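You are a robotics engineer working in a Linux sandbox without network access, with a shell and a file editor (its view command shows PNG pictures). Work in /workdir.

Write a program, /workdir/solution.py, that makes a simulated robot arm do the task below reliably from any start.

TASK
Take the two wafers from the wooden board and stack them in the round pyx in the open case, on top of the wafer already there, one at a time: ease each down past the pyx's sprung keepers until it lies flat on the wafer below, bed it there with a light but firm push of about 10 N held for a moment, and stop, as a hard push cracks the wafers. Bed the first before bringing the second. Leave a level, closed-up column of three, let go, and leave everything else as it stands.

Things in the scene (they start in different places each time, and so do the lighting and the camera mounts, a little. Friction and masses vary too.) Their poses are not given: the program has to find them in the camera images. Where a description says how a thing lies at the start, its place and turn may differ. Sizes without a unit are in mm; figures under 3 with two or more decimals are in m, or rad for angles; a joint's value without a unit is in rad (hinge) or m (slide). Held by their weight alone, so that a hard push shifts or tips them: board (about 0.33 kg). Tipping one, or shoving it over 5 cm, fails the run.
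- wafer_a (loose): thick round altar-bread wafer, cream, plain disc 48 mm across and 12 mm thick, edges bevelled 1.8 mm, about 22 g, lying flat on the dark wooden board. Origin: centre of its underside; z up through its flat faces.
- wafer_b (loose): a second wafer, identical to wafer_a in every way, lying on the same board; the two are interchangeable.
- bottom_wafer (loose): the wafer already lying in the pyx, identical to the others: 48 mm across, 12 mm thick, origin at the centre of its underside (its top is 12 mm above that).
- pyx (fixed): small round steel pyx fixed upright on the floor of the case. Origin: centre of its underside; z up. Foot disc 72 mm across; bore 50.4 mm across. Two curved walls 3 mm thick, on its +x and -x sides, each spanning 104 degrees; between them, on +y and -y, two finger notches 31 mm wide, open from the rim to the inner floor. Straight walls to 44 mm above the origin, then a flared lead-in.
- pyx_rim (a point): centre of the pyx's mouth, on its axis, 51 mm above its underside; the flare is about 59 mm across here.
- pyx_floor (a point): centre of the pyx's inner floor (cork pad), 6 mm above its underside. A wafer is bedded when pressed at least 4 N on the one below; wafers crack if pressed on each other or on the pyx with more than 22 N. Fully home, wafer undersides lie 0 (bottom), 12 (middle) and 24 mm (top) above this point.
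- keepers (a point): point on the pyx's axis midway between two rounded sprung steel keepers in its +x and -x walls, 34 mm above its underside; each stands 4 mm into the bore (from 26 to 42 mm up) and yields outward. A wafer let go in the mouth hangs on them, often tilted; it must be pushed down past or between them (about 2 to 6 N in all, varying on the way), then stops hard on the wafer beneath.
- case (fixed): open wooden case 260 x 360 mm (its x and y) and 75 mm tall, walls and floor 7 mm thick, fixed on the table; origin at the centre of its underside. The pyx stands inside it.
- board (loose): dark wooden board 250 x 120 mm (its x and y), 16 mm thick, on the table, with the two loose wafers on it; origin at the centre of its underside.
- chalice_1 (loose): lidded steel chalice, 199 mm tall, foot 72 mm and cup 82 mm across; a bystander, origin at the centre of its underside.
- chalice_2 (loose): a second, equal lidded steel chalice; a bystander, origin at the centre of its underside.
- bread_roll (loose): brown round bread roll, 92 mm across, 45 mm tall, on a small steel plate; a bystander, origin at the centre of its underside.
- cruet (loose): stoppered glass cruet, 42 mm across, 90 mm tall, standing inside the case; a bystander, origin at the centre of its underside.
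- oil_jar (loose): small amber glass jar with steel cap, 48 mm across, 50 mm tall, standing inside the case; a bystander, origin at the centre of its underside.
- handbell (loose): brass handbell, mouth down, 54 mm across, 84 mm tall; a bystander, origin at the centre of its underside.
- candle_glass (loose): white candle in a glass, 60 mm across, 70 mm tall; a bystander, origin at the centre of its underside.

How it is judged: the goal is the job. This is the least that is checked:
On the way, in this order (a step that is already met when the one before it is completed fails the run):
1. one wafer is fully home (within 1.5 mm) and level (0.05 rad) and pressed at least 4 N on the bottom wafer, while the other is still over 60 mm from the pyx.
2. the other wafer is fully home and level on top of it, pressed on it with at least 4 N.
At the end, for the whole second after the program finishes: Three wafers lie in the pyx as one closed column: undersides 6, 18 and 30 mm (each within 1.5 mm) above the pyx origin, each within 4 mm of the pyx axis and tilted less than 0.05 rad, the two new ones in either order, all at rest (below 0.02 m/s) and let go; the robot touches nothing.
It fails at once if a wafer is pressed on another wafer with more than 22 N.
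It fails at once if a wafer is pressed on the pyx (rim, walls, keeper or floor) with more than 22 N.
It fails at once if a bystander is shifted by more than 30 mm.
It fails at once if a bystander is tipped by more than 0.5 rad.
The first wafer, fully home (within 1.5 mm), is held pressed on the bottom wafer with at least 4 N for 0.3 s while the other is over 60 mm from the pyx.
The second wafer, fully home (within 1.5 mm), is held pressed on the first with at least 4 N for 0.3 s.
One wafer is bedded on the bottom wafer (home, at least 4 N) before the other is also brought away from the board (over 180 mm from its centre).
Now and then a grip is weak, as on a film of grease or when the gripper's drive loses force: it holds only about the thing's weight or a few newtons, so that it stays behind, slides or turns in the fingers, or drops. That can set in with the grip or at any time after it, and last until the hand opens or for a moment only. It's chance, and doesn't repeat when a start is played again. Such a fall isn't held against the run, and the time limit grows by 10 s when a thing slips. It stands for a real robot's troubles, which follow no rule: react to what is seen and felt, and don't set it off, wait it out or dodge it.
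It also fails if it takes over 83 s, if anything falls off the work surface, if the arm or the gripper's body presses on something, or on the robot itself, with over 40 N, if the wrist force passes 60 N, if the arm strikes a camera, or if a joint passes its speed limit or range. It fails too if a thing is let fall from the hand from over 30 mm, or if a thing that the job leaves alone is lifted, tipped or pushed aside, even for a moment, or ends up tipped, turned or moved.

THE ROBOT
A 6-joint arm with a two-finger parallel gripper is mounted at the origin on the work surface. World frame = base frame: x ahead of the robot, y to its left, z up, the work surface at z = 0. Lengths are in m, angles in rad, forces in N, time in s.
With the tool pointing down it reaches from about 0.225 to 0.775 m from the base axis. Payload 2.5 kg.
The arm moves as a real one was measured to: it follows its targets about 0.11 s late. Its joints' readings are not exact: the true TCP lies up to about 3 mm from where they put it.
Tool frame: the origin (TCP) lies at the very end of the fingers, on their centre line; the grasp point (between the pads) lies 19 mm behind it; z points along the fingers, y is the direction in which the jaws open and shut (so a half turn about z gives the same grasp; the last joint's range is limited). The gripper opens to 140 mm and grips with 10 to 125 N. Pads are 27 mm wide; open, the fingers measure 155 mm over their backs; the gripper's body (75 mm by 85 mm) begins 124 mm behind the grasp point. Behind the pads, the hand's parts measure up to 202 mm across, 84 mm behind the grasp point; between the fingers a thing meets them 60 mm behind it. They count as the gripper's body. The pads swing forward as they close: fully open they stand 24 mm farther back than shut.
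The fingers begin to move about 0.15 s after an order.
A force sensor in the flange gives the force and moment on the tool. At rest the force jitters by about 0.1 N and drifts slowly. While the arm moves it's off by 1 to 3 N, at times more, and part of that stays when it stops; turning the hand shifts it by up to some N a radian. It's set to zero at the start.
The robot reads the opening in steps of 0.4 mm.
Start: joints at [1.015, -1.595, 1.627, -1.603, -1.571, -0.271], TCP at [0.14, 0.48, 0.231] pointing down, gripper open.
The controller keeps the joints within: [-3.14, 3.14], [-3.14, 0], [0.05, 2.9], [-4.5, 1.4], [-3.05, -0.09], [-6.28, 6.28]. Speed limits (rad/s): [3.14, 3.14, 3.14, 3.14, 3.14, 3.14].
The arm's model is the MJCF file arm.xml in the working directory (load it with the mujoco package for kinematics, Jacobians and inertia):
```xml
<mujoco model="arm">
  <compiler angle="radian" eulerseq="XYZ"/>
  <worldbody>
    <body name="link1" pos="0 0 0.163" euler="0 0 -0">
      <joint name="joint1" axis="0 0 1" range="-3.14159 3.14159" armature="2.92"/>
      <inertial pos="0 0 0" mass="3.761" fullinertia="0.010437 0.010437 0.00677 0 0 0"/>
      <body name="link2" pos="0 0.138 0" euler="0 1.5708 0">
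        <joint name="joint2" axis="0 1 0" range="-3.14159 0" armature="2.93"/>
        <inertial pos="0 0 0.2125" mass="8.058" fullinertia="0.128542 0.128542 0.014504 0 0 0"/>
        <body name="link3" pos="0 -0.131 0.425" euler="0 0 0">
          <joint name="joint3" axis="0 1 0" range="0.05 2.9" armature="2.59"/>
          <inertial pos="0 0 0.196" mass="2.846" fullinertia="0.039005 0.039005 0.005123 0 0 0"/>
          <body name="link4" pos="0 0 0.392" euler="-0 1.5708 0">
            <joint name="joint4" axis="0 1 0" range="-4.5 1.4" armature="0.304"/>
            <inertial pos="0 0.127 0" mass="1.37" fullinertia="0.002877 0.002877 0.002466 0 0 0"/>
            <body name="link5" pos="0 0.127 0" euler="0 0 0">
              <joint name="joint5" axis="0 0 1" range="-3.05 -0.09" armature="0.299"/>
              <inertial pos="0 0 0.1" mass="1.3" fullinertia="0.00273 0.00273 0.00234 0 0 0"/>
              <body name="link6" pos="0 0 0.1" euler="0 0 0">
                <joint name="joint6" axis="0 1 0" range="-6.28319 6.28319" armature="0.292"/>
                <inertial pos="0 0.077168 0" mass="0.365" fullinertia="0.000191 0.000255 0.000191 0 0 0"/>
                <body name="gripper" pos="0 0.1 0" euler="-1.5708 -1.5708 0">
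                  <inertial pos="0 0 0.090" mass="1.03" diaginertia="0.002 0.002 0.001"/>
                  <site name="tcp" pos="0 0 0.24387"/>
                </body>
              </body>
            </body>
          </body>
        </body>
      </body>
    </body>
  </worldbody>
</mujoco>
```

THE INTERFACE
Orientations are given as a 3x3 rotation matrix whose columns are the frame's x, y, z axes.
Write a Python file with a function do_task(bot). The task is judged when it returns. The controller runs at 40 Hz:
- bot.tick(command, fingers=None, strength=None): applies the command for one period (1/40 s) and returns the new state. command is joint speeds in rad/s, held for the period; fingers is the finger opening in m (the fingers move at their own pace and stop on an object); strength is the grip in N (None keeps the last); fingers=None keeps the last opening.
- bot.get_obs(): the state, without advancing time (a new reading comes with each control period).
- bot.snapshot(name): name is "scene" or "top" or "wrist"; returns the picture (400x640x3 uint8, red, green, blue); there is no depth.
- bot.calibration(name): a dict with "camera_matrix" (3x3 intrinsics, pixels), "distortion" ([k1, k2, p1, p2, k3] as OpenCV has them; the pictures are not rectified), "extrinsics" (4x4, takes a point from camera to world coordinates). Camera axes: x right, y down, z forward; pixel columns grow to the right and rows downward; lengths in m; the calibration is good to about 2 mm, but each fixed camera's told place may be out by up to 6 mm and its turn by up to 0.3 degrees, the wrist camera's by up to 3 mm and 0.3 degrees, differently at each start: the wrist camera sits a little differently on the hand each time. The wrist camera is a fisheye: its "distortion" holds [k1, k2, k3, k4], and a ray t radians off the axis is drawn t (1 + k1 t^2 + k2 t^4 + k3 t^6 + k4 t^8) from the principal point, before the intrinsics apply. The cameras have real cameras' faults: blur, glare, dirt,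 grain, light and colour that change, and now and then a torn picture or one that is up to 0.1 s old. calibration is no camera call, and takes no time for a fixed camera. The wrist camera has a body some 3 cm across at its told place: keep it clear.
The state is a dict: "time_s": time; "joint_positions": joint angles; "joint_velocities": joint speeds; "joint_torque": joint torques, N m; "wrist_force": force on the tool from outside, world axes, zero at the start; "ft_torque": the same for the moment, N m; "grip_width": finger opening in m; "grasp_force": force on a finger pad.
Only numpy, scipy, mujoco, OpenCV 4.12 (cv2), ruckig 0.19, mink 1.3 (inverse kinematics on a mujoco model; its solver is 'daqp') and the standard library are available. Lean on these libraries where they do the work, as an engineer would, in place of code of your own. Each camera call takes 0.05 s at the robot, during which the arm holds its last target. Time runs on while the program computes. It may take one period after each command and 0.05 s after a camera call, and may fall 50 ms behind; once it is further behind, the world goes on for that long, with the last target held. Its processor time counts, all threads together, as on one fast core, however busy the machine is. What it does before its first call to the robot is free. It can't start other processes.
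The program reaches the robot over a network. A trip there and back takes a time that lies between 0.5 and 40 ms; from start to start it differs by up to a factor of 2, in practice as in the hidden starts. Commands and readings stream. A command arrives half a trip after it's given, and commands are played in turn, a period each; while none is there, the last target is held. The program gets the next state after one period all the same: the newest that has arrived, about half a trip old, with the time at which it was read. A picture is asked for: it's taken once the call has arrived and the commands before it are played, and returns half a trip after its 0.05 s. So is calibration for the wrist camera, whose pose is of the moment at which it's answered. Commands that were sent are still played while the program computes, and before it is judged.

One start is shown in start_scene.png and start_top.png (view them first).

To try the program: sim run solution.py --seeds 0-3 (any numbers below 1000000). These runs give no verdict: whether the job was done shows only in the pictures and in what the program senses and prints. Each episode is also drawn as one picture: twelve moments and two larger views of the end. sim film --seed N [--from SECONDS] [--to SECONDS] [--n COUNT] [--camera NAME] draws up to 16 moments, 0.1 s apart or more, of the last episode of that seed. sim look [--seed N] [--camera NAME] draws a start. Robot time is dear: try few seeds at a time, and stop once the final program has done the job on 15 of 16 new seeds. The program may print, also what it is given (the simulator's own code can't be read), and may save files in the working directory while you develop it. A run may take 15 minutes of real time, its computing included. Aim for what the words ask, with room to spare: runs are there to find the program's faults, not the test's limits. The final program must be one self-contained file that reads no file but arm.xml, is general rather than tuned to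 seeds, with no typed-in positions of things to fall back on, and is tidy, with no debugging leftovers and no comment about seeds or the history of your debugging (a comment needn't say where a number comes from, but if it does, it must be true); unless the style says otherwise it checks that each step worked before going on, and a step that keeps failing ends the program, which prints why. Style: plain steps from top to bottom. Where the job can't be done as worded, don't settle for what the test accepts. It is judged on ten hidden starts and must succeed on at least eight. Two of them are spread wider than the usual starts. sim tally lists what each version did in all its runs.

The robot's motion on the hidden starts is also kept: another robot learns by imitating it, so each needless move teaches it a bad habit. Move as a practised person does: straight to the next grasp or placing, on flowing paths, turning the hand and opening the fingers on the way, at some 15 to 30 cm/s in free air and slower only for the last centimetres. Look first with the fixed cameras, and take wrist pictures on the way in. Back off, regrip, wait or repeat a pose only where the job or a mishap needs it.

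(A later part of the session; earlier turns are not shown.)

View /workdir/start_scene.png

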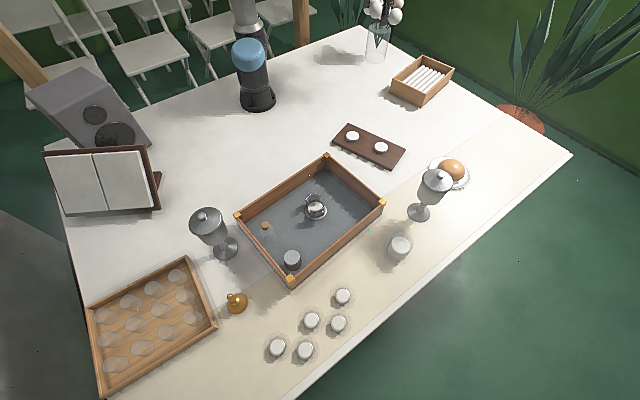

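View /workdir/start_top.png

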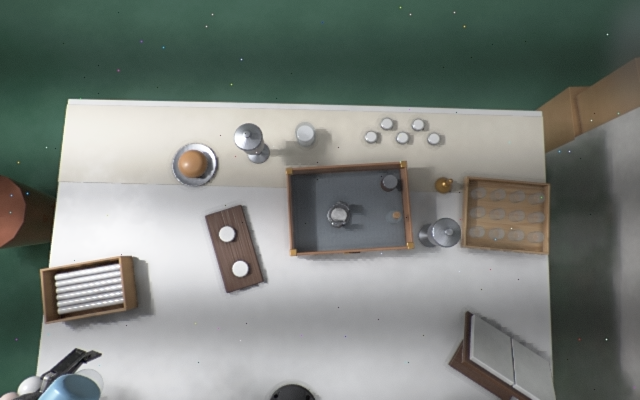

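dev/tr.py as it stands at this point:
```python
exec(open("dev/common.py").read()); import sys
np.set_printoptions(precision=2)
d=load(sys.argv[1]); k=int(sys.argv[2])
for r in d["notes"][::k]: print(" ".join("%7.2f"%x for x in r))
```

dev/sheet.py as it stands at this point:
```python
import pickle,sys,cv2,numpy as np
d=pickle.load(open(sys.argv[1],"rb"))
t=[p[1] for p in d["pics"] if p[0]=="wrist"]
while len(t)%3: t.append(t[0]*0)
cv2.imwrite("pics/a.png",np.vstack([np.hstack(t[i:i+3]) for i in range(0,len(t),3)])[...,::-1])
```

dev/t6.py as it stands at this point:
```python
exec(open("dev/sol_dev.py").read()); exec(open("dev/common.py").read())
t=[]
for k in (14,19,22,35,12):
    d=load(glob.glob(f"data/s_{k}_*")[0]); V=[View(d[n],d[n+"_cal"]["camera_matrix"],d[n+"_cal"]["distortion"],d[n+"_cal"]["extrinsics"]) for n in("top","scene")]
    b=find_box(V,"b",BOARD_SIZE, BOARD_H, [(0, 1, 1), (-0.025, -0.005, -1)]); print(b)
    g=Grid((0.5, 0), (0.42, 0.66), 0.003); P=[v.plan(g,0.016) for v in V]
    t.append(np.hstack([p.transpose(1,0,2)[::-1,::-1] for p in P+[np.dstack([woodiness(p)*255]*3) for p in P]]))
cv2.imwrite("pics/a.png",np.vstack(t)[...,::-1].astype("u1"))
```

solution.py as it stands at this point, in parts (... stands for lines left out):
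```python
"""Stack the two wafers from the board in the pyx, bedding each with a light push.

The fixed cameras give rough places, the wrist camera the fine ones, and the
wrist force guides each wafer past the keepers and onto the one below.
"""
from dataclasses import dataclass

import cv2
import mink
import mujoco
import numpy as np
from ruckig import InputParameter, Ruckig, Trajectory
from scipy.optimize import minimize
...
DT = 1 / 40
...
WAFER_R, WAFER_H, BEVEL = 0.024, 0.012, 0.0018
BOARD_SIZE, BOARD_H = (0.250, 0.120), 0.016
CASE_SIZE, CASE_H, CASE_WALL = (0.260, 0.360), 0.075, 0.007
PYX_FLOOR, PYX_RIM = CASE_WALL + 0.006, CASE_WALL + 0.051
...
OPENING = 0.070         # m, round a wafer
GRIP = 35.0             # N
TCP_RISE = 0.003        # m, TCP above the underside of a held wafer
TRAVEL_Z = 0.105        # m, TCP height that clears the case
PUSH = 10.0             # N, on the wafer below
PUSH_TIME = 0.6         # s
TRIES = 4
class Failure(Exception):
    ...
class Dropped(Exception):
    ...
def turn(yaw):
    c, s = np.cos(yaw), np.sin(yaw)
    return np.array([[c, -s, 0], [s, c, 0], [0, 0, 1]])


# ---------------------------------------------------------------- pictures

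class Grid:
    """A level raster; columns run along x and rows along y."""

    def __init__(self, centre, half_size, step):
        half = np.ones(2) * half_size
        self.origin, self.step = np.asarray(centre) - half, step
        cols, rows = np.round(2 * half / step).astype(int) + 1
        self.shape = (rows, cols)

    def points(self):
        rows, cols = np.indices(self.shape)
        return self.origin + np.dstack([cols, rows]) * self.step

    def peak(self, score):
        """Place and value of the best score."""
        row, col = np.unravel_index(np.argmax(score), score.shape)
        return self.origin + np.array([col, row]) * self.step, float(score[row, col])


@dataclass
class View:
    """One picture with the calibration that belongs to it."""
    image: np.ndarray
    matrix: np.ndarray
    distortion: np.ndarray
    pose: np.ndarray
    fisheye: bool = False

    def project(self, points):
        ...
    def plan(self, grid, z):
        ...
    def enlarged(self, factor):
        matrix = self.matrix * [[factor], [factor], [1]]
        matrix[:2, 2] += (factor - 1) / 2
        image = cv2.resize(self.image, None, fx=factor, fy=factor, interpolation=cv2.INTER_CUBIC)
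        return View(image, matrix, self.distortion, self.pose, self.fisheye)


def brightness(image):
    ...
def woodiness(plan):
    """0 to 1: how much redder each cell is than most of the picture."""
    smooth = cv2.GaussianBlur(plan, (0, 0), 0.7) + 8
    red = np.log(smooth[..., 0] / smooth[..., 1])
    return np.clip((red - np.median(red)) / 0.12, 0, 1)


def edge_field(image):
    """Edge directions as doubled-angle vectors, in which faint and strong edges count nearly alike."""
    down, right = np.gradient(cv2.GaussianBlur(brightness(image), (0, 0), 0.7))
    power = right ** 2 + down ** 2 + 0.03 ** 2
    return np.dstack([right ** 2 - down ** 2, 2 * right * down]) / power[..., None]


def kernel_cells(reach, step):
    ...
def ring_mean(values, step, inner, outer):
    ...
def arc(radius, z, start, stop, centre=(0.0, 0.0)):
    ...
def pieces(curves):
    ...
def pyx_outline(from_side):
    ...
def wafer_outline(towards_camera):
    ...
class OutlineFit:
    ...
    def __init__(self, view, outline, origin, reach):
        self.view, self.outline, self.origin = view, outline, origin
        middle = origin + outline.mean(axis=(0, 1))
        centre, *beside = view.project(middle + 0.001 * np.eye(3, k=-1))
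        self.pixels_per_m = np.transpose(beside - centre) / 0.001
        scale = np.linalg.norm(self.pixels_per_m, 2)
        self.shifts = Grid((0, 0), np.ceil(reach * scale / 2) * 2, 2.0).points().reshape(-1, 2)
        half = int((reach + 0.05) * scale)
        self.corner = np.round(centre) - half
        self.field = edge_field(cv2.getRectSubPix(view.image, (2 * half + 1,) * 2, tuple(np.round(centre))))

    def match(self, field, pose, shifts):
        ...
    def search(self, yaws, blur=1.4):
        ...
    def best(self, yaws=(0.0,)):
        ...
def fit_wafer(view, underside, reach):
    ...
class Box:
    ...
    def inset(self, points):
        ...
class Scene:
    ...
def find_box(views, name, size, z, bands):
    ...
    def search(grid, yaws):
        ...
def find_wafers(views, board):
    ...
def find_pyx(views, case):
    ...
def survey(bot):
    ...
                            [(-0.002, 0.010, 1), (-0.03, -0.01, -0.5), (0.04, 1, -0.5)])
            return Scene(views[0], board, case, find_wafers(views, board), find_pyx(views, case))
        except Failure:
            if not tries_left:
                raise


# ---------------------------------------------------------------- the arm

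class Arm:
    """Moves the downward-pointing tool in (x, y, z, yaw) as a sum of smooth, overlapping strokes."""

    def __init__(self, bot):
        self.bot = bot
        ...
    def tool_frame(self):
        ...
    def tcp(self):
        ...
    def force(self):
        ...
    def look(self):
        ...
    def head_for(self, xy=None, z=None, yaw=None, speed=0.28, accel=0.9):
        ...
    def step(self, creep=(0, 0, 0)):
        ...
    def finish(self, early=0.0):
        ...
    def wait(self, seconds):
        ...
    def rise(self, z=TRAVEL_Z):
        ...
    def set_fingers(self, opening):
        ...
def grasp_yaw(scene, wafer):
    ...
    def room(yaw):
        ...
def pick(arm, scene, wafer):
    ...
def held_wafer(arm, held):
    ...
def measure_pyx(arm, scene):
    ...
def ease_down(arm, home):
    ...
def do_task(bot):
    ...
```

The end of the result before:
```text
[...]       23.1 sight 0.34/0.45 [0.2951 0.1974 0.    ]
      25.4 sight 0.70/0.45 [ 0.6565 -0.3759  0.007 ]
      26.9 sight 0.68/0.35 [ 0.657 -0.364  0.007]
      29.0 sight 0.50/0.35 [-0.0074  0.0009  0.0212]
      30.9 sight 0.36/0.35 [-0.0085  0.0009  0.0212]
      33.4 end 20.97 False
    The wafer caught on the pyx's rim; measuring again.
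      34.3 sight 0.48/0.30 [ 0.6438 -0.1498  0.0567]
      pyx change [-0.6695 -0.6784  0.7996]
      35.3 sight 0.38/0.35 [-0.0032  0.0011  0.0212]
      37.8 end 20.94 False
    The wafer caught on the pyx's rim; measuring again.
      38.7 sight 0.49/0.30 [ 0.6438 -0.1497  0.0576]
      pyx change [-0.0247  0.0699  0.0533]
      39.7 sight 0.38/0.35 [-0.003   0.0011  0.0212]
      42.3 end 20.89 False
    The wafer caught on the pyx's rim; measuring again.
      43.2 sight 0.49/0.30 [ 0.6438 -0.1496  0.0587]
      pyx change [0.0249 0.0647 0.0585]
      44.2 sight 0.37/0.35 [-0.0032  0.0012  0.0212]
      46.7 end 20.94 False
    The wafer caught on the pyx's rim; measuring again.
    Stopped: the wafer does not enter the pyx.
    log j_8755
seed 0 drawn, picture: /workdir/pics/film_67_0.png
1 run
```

```bash
cd /workdir; python dev/sheet.py data/j_8755.pkl; python - <<'E'
exec(open("dev/common.py").read())
d=load("data/j_8755.pkl"); w=[p[1] for p in d["pics"] if p[0]=="wrist"]
t=[w[i] for i in (6,7,8,11,14,17,20,21,22)]
cv2.imwrite("pics/a.png",np.vstack([np.hstack(t[i:i+3]) for i in (0,3,6)])[...,::-1])
E
sim film --seed 8 --from 16.6 --to 18.2 --n 8 --camera wrist
```

View /workdir/pics/a.png

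View /workdir/pics/film_66_8.png

```text
picture: /workdir/pics/part_1_8.png
```

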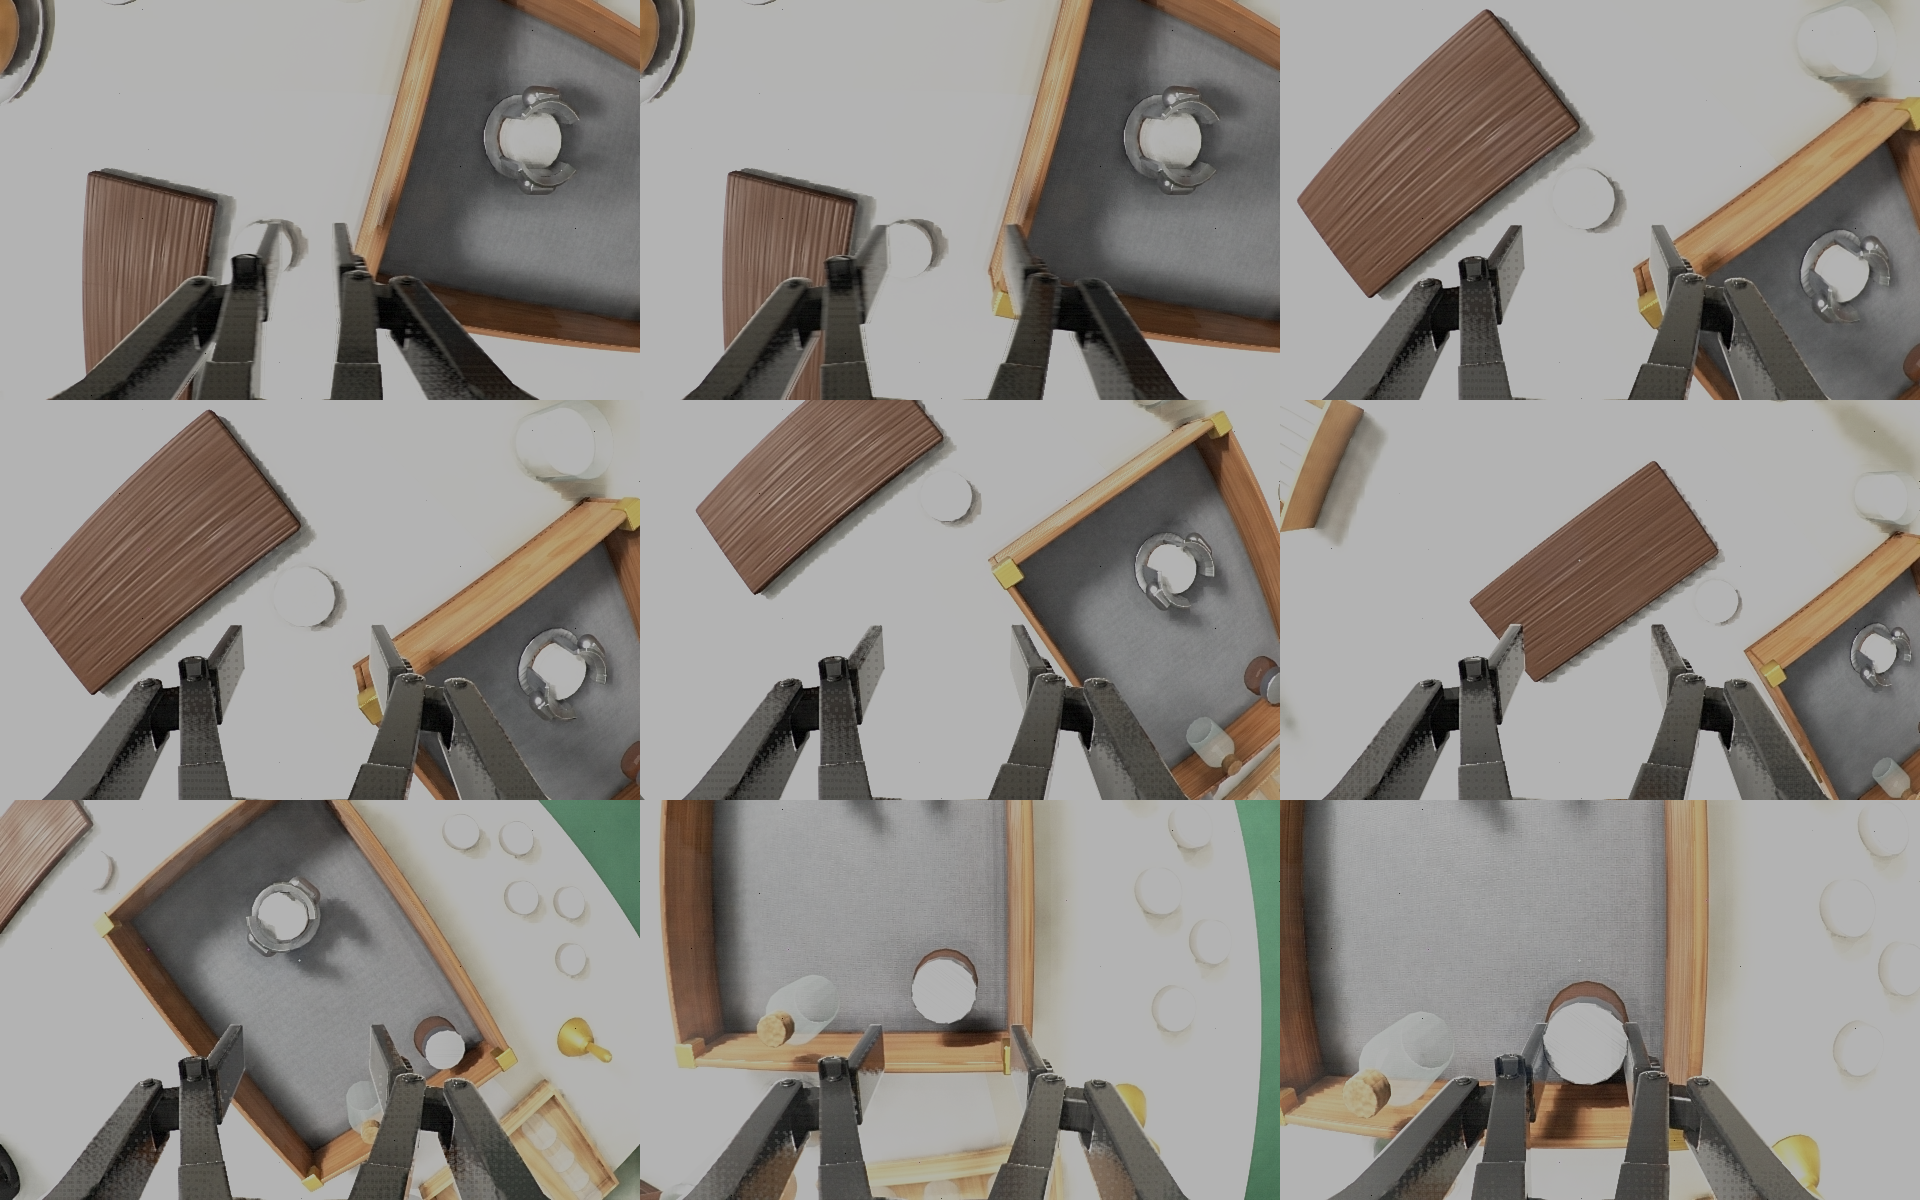

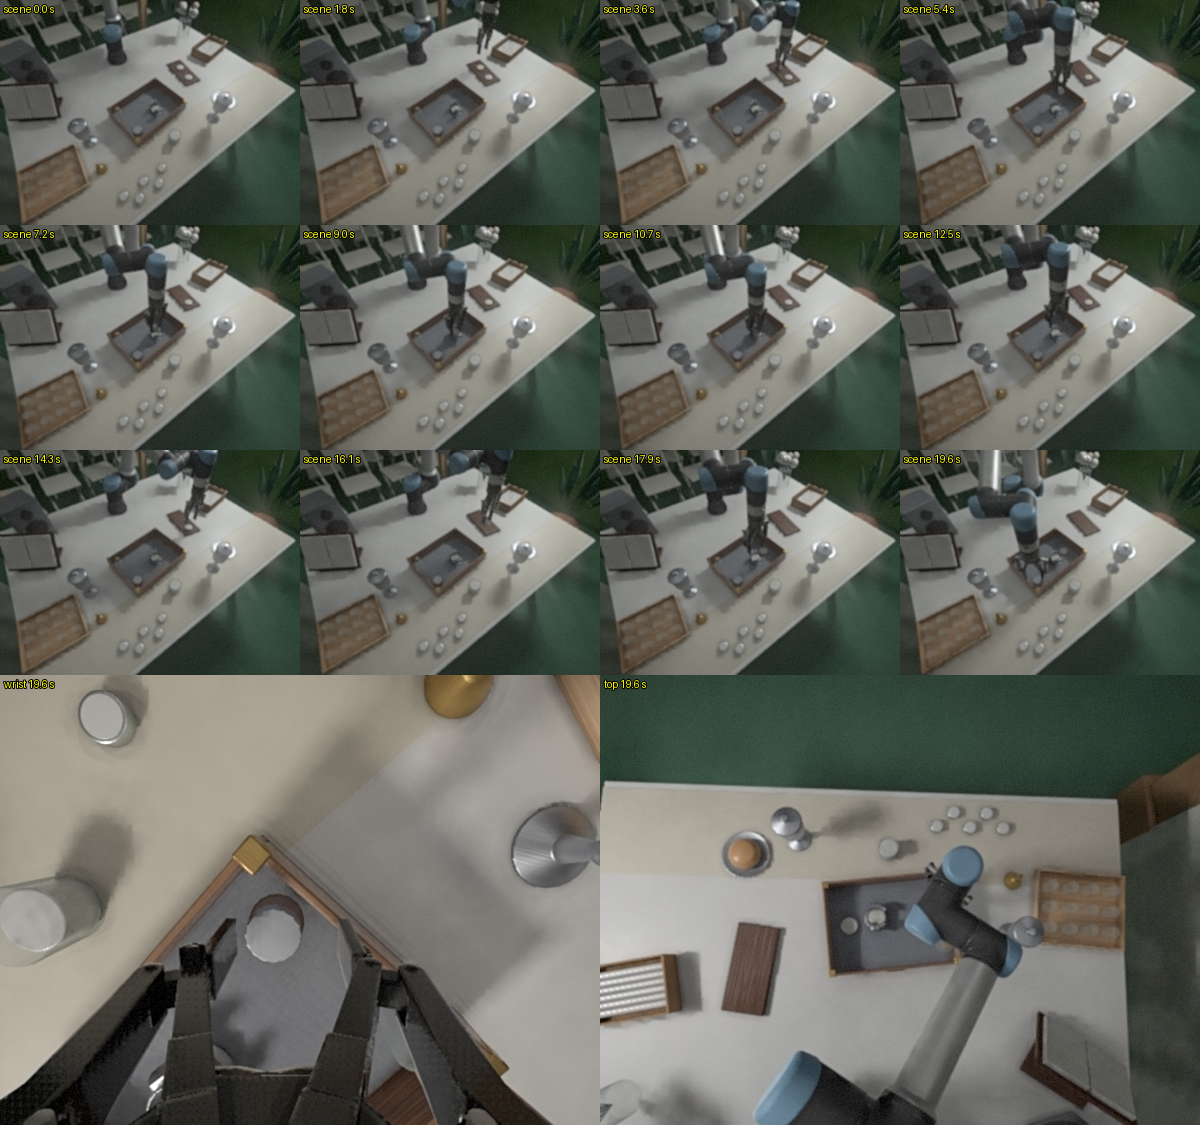

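```bash
cd /workdir; cat > dev/t9.py <<'E'
src=open("dev/sol_dev.py").read().replace("+ 0.03 ** 2","+ EPS ** 2"); EPS=.03
exec(src); exec(open("dev/common.py").read())
np.set_printoptions(precision=3)
class B:
    def __init__(s,d): s.d=d
    def snapshot(s,n): return s.d[n]
    def calibration(s,n): return s.d[n+"_cal"]
r=[]
for f in sorted(glob.glob("data/s_*"),key=lambda f:int(f.split("_")[1])):
    s=survey(B(load(f))); g=Grid(s.case.centre,.25,.0015); P=g.points()
    S=roundness(s.top,g,0.057,.023)*(s.case.inset(P)>.02)*(np.linalg.norm(P-s.pyx[:2],axis=2)>.06)
    (p,a),(q,b)=g.two_peaks(S,.05); r.append((a,b))
print(np.array(r).T)
def mk(im,c,fe): return View(im,c["camera_matrix"],c["distortion"],c["extrinsics"],fe)
for f,idx,true in (("j_8755",[6,7,8,11,14,17,20],(.545,.053,0)),("i_5963",[2,5,6],(.46,.105,0)),("i_8183",[2,3],(.501,.06,0))):
    d=load(f"data/{f}.pkl"); V=wviews(d,mk)
    for i in idx:
        v=V[i]; out=[]
        for EPS in (.03,.015,.008,.004):
            g=Grid(v.pose[:2,3],.33,.0015); P=g.points(); S=roundness(v,g,.0102,WAFER_R); near=np.linalg.norm(P-true[:2],axis=2)
            far=(near>.04)&(np.linalg.norm(P-true[:2],axis=2)<.25)
            pk=[];S2=S*far
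            for k in range(3):
                p,val=g.peak(S2); S2=S2*(np.linalg.norm(P-p,axis=2)>.06); pk.append(fit_wafer(v,np.append(p,0),.004)[1])
            out.append("%.2f %.2f | %s"%((S*(near<.01)).max(),fit_wafer(v,np.array(true),.005)[1]," ".join("%.2f"%x for x in pk)))
        print(f,i,"    ".join(out))
E
python dev/t9.py
```

```text
[[0.728 0.936 0.634 0.821 0.685 0.899 0.672 0.823 0.737 0.916 0.82  0.741 0.814 0.817 0.906 0.752 0.746 0.852 0.946 0.81  0.855 0.854 0.8   0.659 0.826 0.9   0.726 0.653 0.779 0.878 0.681 0.794
  0.812 0.736 0.687 0.57  0.868 0.83  0.834 0.931 0.73  0.855]
 [0.411 0.366 0.288 0.358 0.264 0.255 0.351 0.72  0.294 0.333 0.292 0.313 0.416 0.316 0.713 0.298 0.299 0.787 0.31  0.345 0.298 0.32  0.368 0.396 0.493 0.345 0.407 0.266 0.313 0.512 0.317 0.458
  0.312 0.374 0.3   0.321 0.259 0.443 0.524 0.322 0.456 0.365]]
j_8755 6 0.28 0.25 | 0.38 0.29 0.26    0.31 0.31 | 0.42 0.24 0.30    0.34 0.33 | 0.45 0.34 0.26    0.38 0.36 | 0.40 0.48 0.29
j_8755 7 0.59 0.45 | 0.38 0.25 0.28    0.64 0.54 | 0.43 0.27 0.29    0.66 0.58 | 0.47 0.33 0.28    0.67 0.61 | 0.49 0.39 0.29
j_8755 8 0.45 0.31 | 0.35 0.22 0.15    0.50 0.38 | 0.38 0.19 0.15    0.56 0.51 | 0.39 0.19 0.28    0.67 0.62 | 0.41 0.36 0.21
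j_8755 11 0.42 0.29 | 0.34 0.19 0.29    0.47 0.41 | 0.36 0.22 0.34    0.55 0.51 | 0.37 0.24 0.36    0.68 0.62 | 0.39 0.26 0.37
j_8755 14 0.40 0.42 | 0.36 0.26 0.14    0.46 0.51 | 0.38 0.27 0.15    0.50 0.55 | 0.39 0.29 0.16    0.60 0.66 | 0.40 0.31 0.34
j_8755 17 0.33 0.23 | 0.27 0.32 0.23    0.40 0.29 | 0.28 0.35 0.25    0.51 0.39 | 0.36 0.29 0.30    0.66 0.51 | 0.41 0.37 0.30
j_8755 20 0.33 0.38 | 0.50 0.27 0.35    0.42 0.46 | 0.55 0.31 0.22    0.50 0.49 | 0.59 0.27 0.32    0.53 0.51 | 0.63 0.31 0.33
i_5963 2 0.41 0.38 | 0.71 0.49 0.26    0.48 0.41 | 0.80 0.54 0.26    0.51 0.43 | 0.84 0.56 0.26    0.52 0.44 | 0.85 0.57 0.31
i_5963 5 0.71 0.70 | 0.81 0.60 0.36    0.78 0.75 | 0.85 0.64 0.44    0.81 0.77 | 0.87 0.65 0.47    0.82 0.78 | 0.88 0.65 0.49
i_5963 6 0.69 0.67 | 0.25 0.35 0.24    0.76 0.72 | 0.32 0.29 0.29    0.78 0.77 | 0.39 0.32 0.33    0.79 0.78 | 0.43 0.35 0.33
i_8183 2 0.52 0.46 | 0.70 0.25 0.31    0.54 0.51 | 0.78 0.28 0.33    0.55 0.53 | 0.82 0.37 0.30    0.55 0.54 | 0.83 0.39 0.31
i_8183 3 0.76 0.70 | 0.76 0.32 0.38    0.80 0.77 | 0.82 0.44 0.30    0.83 0.80 | 0.85 0.46 0.33    0.85 0.82 | 0.87 0.44 0.35
```

```bash
cd /workdir; python - <<'E'
s=open("dev/sol_dev.py").read()
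def rep(a,b,n=1):
    global s
    assert s.count(a)==n,(a,s.count(a))
    s=s.replace(a,b)
rep("import dataclass\n","import dataclass, replace\n")
rep("    fisheye: bool = False\n","    fisheye: bool = False\n    faint: float = 0.03  # the relative change of brightness per pixel that counts as half an edge\n")
rep("return View(image, matrix, self.distortion, self.pose, self.fisheye)","return replace(self, image=image, matrix=matrix)")
rep("def edge_field(image):","def edge_field(image, faint):")
rep("+ 0.03 ** 2","+ faint ** 2")
rep("edge_field(view.plan(grid, z))","edge_field(view.plan(grid, z), view.faint)")
rep("        self.field = edge_field(cv2.getRectSubPix(view.image, (2 * half + 1,) * 2, tuple(np.round(centre))))","        patch = cv2.getRectSubPix(view.image, (2 * half + 1,) * 2, tuple(np.round(centre)))\n        self.field = edge_field(patch, view.faint)")
a=s.index("def find_stray_wafer"); b=s.index("# ---------------------------------------------------------------- the arm")
s=s[:a]+'''def find_stray_wafer(view, scene):
    """The underside of a disc, on the board, case floor or table, that is none of the known ones; and its match."""
    grid = Grid(view.pose[:2, 3], 0.33, 0.0015)
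    cells = grid.points()
    on_board, in_case = scene.board.inset(cells) > 0, scene.case.inset(cells) > 0
    possible = within_reach(cells) & (np.linalg.norm(cells - scene.pyx[:2], axis=2) > 0.05)
    for waiting in scene.wafers:
        possible &= np.linalg.norm(cells - waiting[:2], axis=2) > 0.03

    # Rule out the round things that stood there from the start, such as the jar's cap, at any height they may have.
    stood = (roundness(scene.top, grid, 0.057, 0.023) > 0.45) & ~on_board
    stood = cv2.dilate(stood.astype(np.uint8), cv2.getStructuringElement(cv2.MORPH_ELLIPSE, (29, 29)))
    for height in (0.0, 0.025, 0.05):
        parallax = cv2.getRotationMatrix2D((grid.shape[1] / 2,) * 2, 0, view.pose[2, 3] / (view.pose[2, 3] - height))
        possible &= on_board | (cv2.warpAffine(stood, parallax, grid.shape) == 0)

    found = []
    for z, region in ((BOARD_H, on_board), (CASE_WALL, in_case), (0.0, ~on_board & ~in_case)):
        place, value = grid.peak(roundness(view, grid, z + WAFER_H - BEVEL, WAFER_R) * (region & possible))
        if value > 0.3:
            found.append(fit_wafer(view, np.append(place, z), 0.004))
    return max(found, key=lambda item: item[1], default=(None, 0.0))


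'''+s[b:]
rep("find_stray_wafer(view, scene), 0.45","find_stray_wafer(replace(view, faint=ON_WHITE), scene), 0.52")
rep('''    seen = arm.sight(lambda view: fit_wafer(view, wafer, 0.022), 0.35 if stray else 0.45)
    if seen is None:
''','''    seen = arm.sight(lambda view: fit_wafer(replace(view, faint=ON_WHITE) if stray else view, wafer, 0.022), 0.45)
    # A stray that shifts between two wrist pictures is still rolling, or is the top of something taller.
    if seen is None or (stray and np.linalg.norm(seen - wafer) > 0.007):
''')
rep("TRIES = 4\n","TRIES = 4\nON_WHITE = 0.005        # edge contrast at which to look for a wafer that may lie on the white cloth\n")
rep('''        arm.wait(0.25)
        wafer''','''        arm.wait(0.4)
        wafer''')
rep('''            arm.head_for(z=arm.tcp()[2] + 0.004)
            arm.finish()
            return
''','''            arm.head_for(z=arm.tcp()[2] + 0.004)
            arm.finish()
            if arm.tcp()[2] > z + WAFER_H:
                raise Lost("the fingers landed on something")
            return
''')
open("dev/sol_dev.py","w").write(s)
E
cat > dev/t10.py <<'E'
exec(open("dev/sol_dev.py").read()); exec(open("dev/common.py").read())
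np.set_printoptions(precision=3)
class B:
    def __init__(s,d): s.d=d
    def snapshot(s,n): return [p[1] for p in s.d["pics"] if p[0]==n][0]
    def calibration(s,n): return [p[1] for p in s.d["cals"] if p[0]==n][0]
def mk(im,c,fe): return View(im,c["camera_matrix"],c["distortion"],c["extrinsics"],fe,ON_WHITE)
d=load("data/j_8755.pkl"); s=survey(B(d)); s.wafers=[]
for i,v in enumerate(wviews(d,mk)):
    if 6<=i<=22: print(i,find_stray_wafer(v,s))
# no stray present: pictures over the pyx, held wafer ignored
for f in sorted(glob.glob("data/[bj]_*")):
    d=load(f); s=survey(B(d)); V=wviews(d,mk); out=[]
    if len(V)>8: continue
    for v in (V[0],V[3],V[-1]): out.append(round(float(find_stray_wafer(v,s)[1]),2))
    print(f,out)
E
python dev/t10.py
```

```text
6 (array([0.583, 0.184, 0.016]), np.float64(0.3918740749359131))
7 (array([0.543, 0.055, 0.   ]), np.float64(0.599906325340271))
8 (array([0.544, 0.06 , 0.   ]), np.float64(0.59210205078125))
9 (array([0.544, 0.059, 0.   ]), np.float64(0.5621023178100586))
10 (array([0.544, 0.059, 0.   ]), np.float64(0.5610026121139526))
11 (array([0.544, 0.059, 0.   ]), np.float64(0.5976959466934204))
12 (array([0.544, 0.059, 0.   ]), np.float64(0.5937098860740662))
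13 (array([0.544, 0.059, 0.   ]), np.float64(0.5896861553192139))
14 (array([0.543, 0.058, 0.   ]), np.float64(0.6253174543380737))
15 (array([0.543, 0.058, 0.   ]), np.float64(0.6306484937667847))
16 (array([ 0.72 , -0.155,  0.007]), np.float64(0.4336971044540405))
17 (array([0.545, 0.059, 0.   ]), np.float64(0.4722978174686432))
18 (array([0.545, 0.059, 0.   ]), np.float64(0.4677177965641022))
19 (array([0.545, 0.059, 0.   ]), np.float64(0.4648038148880005))
20 (array([0.542, 0.047, 0.   ]), np.float64(0.5007720589637756))
21 (array([ 0.43 , -0.337,  0.   ]), np.float64(0.3920251727104187))
22 (array([ 0.442, -0.426,  0.   ]), np.float64(0.2795296907424927))
data/b_4335.pkl [0.49, 0.39, 0.37]
data/b_5041.pkl [0.37, 0.47, 0.47]
data/b_7012.pkl [0.45, 0.4, 0.4]
data/b_7766.pkl [0.36, 0.39, 0.39]
data/b_7780.pkl [0.51, 0.51, 0.52]
data/b_7862.pkl [0.39, 0.39, 0.36]
data/j_3725.pkl [0.42, 0.57, 0.59]
```

```bash
cd /workdir; cat > dev/t11.py <<'E'
exec(open("dev/t10.py").read().split("d=load(")[0])
t=[]
for f in sorted(glob.glob("data/[abj]_*")):
    d=load(f); V=wviews(d,mk)
    if len(V)>8: continue
    s=survey(B(d))
    for v in V:
        p,m=find_stray_wafer(v,s)
        if m>0.44:
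            print(f,p,round(m,2)); c=np.clip(v.project(p),0,[639,399]); t.append(cv2.resize(cv2.getRectSubPix(v.image,(140,140),tuple(c)),None,fx=1.5,fy=1.5))
while len(t)%8: t.append(t[0]*0)
cv2.imwrite("pics/a.png",np.vstack([np.hstack(t[i:i+8]) for i in range(0,len(t),8)])[...,::-1])
E
python dev/t11.py
```

View /workdir/pics/a.png

```text
data/b_4335.pkl [0.408 0.073 0.007] 0.49
data/b_4335.pkl [0.406 0.02  0.007] 0.46
data/b_5041.pkl [0.592 0.347 0.016] 0.46
data/b_5041.pkl [0.411 0.022 0.   ] 0.47
data/b_5041.pkl [0.418 0.464 0.   ] 0.45
data/b_5041.pkl [0.411 0.022 0.   ] 0.47
data/b_7012.pkl [0.705 0.022 0.   ] 0.45
data/b_7012.pkl [ 0.539 -0.086  0.007] 0.46
data/b_7012.pkl [0.45  0.124 0.016] 0.47
data/b_7766.pkl [ 0.407 -0.37   0.   ] 0.48
data/b_7766.pkl [0.73  0.138 0.   ] 0.49
data/b_7766.pkl [0.593 0.197 0.016] 0.44
data/b_7780.pkl [0.293 0.514 0.   ] 0.51
data/b_7780.pkl [0.306 0.496 0.   ] 0.48
data/b_7780.pkl [0.509 0.221 0.016] 0.53
data/b_7780.pkl [ 0.67 -0.28  0.  ] 0.51
data/b_7780.pkl [0.509 0.244 0.016] 0.48
data/b_7780.pkl [0.396 0.468 0.   ] 0.53
data/b_7780.pkl [ 0.67 -0.28  0.  ] 0.52
data/b_7862.pkl [0.528 0.32  0.016] 0.44
data/j_3725.pkl [0.609 0.137 0.016] 0.59
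data/j_3725.pkl [0.608 0.13  0.016] 0.57
data/j_3725.pkl [0.705 0.314 0.   ] 0.46
data/j_3725.pkl [0.706 0.318 0.   ] 0.48
data/j_3725.pkl [0.607 0.136 0.016] 0.59
```

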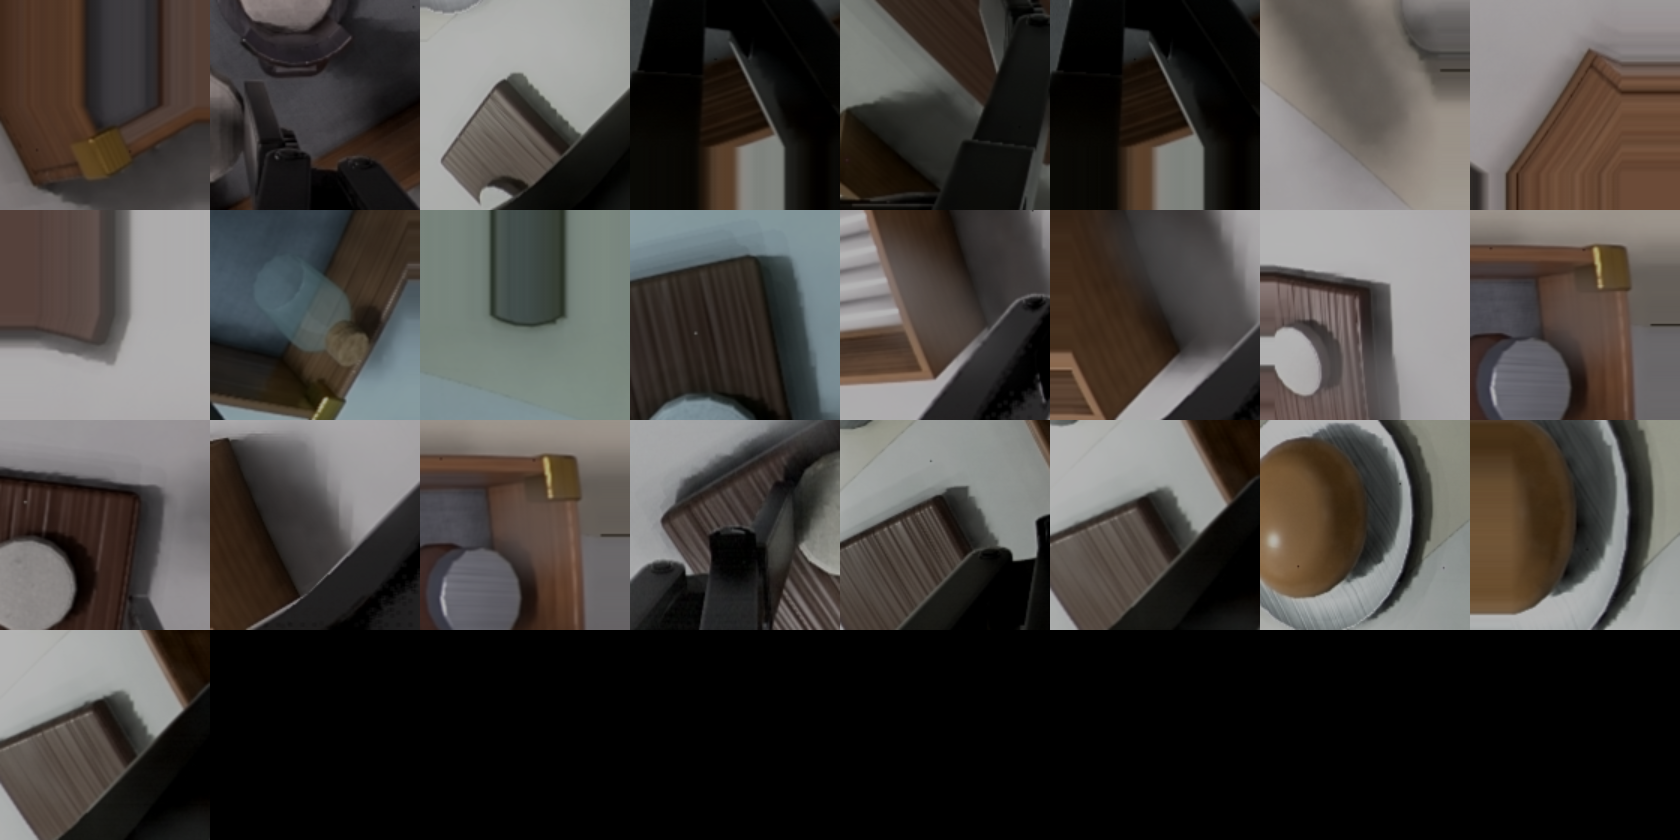

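```bash
cd /workdir; python - <<'E'
s=open("dev/sol_dev.py").read()
a=s.index("    found = []\n    for z, region in"); b=s.index("        if value > 0.3:")
s=s[:a]+'''    height, width = view.image.shape[:2]
    frame = replace(view, image=np.pad(np.ones((height - 2, width - 2), np.uint8), 1))
    found = []
    for z, region in ((BOARD_H, on_board), (CASE_WALL, in_case), (0.0, ~on_board & ~in_case)):
        top = z + WAFER_H - BEVEL
        plan = view.plan(grid, top)
        light = brightness(plan)
        pale = ring_mean(light, grid.step, 0, 0.02) > ring_mean(light, grid.step, 0.027, 0.036) - 0.1
        pale &= ring_mean(woodiness(plan) + 1 - frame.plan(grid, top), grid.step, 0, 0.024) < 0.35
        place, value = grid.peak(roundness(view, grid, top, WAFER_R) * (region & possible & pale))
'''+s[b:]
s=s.replace("    height, width = view.image.shape[:2]\n    frame = replace(view, image=np.pad(np.ones((height - 2, width - 2), np.uint8), 1))\n","    frame = replace(view, image=np.pad(np.ones_like(view.image[1:-1, 1:-1, 0]), 1))\n")
s=s.replace("        pale &= ring_mean(woodiness(plan) + 1 - frame.plan(grid, top), grid.step, 0, 0.024) < 0.35\n","        pale &= ring_mean(woodiness(plan), grid.step, 0, 0.02) < 0.5\n        pale &= ring_mean(frame.plan(grid, top), grid.step, 0, WAFER_R) > 0.9\n")
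open("dev/sol_dev.py","w").write(s)
E
python dev/t11.py; python dev/t10.py | head -17; cat > dev/t12.py <<'E'
exec(open("dev/t10.py").read().split("d=load(")[0])
import time
for f,idx,lv in (("i_5963",[2,5,6],1),("i_8183",[2,3],1),("i_9377",[2,3],1),("j_7766",[2,3,5,6],1),("j_7012",[6,7],2)):
    d=load(f"data/{f}.pkl"); V=wviews(d,mk); s=survey(B(d)); s.wafers.sort(key=lambda w:np.linalg.norm(w[:2]-(.14,.48))); s.wafers=s.wafers[lv:]
    t0=time.process_time(); print(f,[find_stray_wafer(V[i],s) for i in idx],(time.process_time()-t0)/len(idx))
E
python dev/t12.py | sed 's/np.float64//g;s/array//g'
```

```text
data/b_4335.pkl [0.406 0.02  0.007] 0.46
data/b_5041.pkl [0.418 0.464 0.   ] 0.45
data/b_7012.pkl [0.735 0.099 0.   ] 0.46
data/b_7766.pkl [ 0.407 -0.37   0.   ] 0.48
data/b_7780.pkl [0.401 0.479 0.   ] 0.46
data/b_7780.pkl [0.421 0.466 0.   ] 0.5
data/b_7780.pkl [0.396 0.468 0.   ] 0.53
data/j_3725.pkl [0.607 0.138 0.   ] 0.6
data/j_3725.pkl [0.607 0.138 0.   ] 0.61
6 (array([ 0.566, -0.123,  0.007]), np.float64(0.38276830315589905))
7 (array([0.543, 0.055, 0.   ]), np.float64(0.599906325340271))
8 (array([0.544, 0.06 , 0.   ]), np.float64(0.59210205078125))
9 (array([0.544, 0.059, 0.   ]), np.float64(0.5621023178100586))
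10 (array([0.544, 0.059, 0.   ]), np.float64(0.5610026121139526))
11 (array([0.544, 0.059, 0.   ]), np.float64(0.5976959466934204))
12 (array([0.544, 0.059, 0.   ]), np.float64(0.5937098860740662))
13 (array([0.544, 0.059, 0.   ]), np.float64(0.5896861553192139))
14 (array([0.543, 0.058, 0.   ]), np.float64(0.6253174543380737))
15 (array([0.543, 0.058, 0.   ]), np.float64(0.6306484937667847))
16 (array([0.543, 0.058, 0.   ]), np.float64(0.6217682957649231))
17 (array([0.545, 0.059, 0.   ]), np.float64(0.4722978174686432))
18 (array([0.545, 0.059, 0.   ]), np.float64(0.4677177965641022))
19 (array([0.545, 0.059, 0.   ]), np.float64(0.4648038148880005))
20 (array([0.542, 0.047, 0.   ]), np.float64(0.5007720589637756))
21 (array([ 0.451, -0.414,  0.   ]), np.float64(0.30838167667388916))
22 (array([ 0.442, -0.426,  0.   ]), np.float64(0.2795296907424927))
i_5963 [(([0.46 , 0.103, 0.   ]), (0.4377553164958954)), (([0.459, 0.103, 0.   ]), (0.777198851108551)), (([0.46 , 0.106, 0.   ]), (0.7809489965438843))] 0.16790530366666667
i_8183 [(([0.501, 0.06 , 0.   ]), (0.5409618020057678)), (([0.502, 0.061, 0.   ]), (0.811610758304596))] 0.16788757899999984
i_9377 [(([0.495, 0.365, 0.016]), (0.843437135219574)), (([0.496, 0.365, 0.016]), (0.8363866209983826))] 0.1665557670000002
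j_7766 [(([ 0.47 , -0.075,  0.007]), (0.8660380244255066)), (([ 0.47 , -0.074,  0.007]), (0.834883451461792)), (([ 0.468, -0.073,  0.007]), (0.8420615792274475)), (([ 0.467, -0.072,  0.007]), (0.86203533411026))] 0.17000107100000006
j_7012 [(([ 0.483, -0.136,  0.007]), (0.8699744343757629)), (([ 0.485, -0.133,  0.007]), (0.840655505657196))] 0.166503917
```

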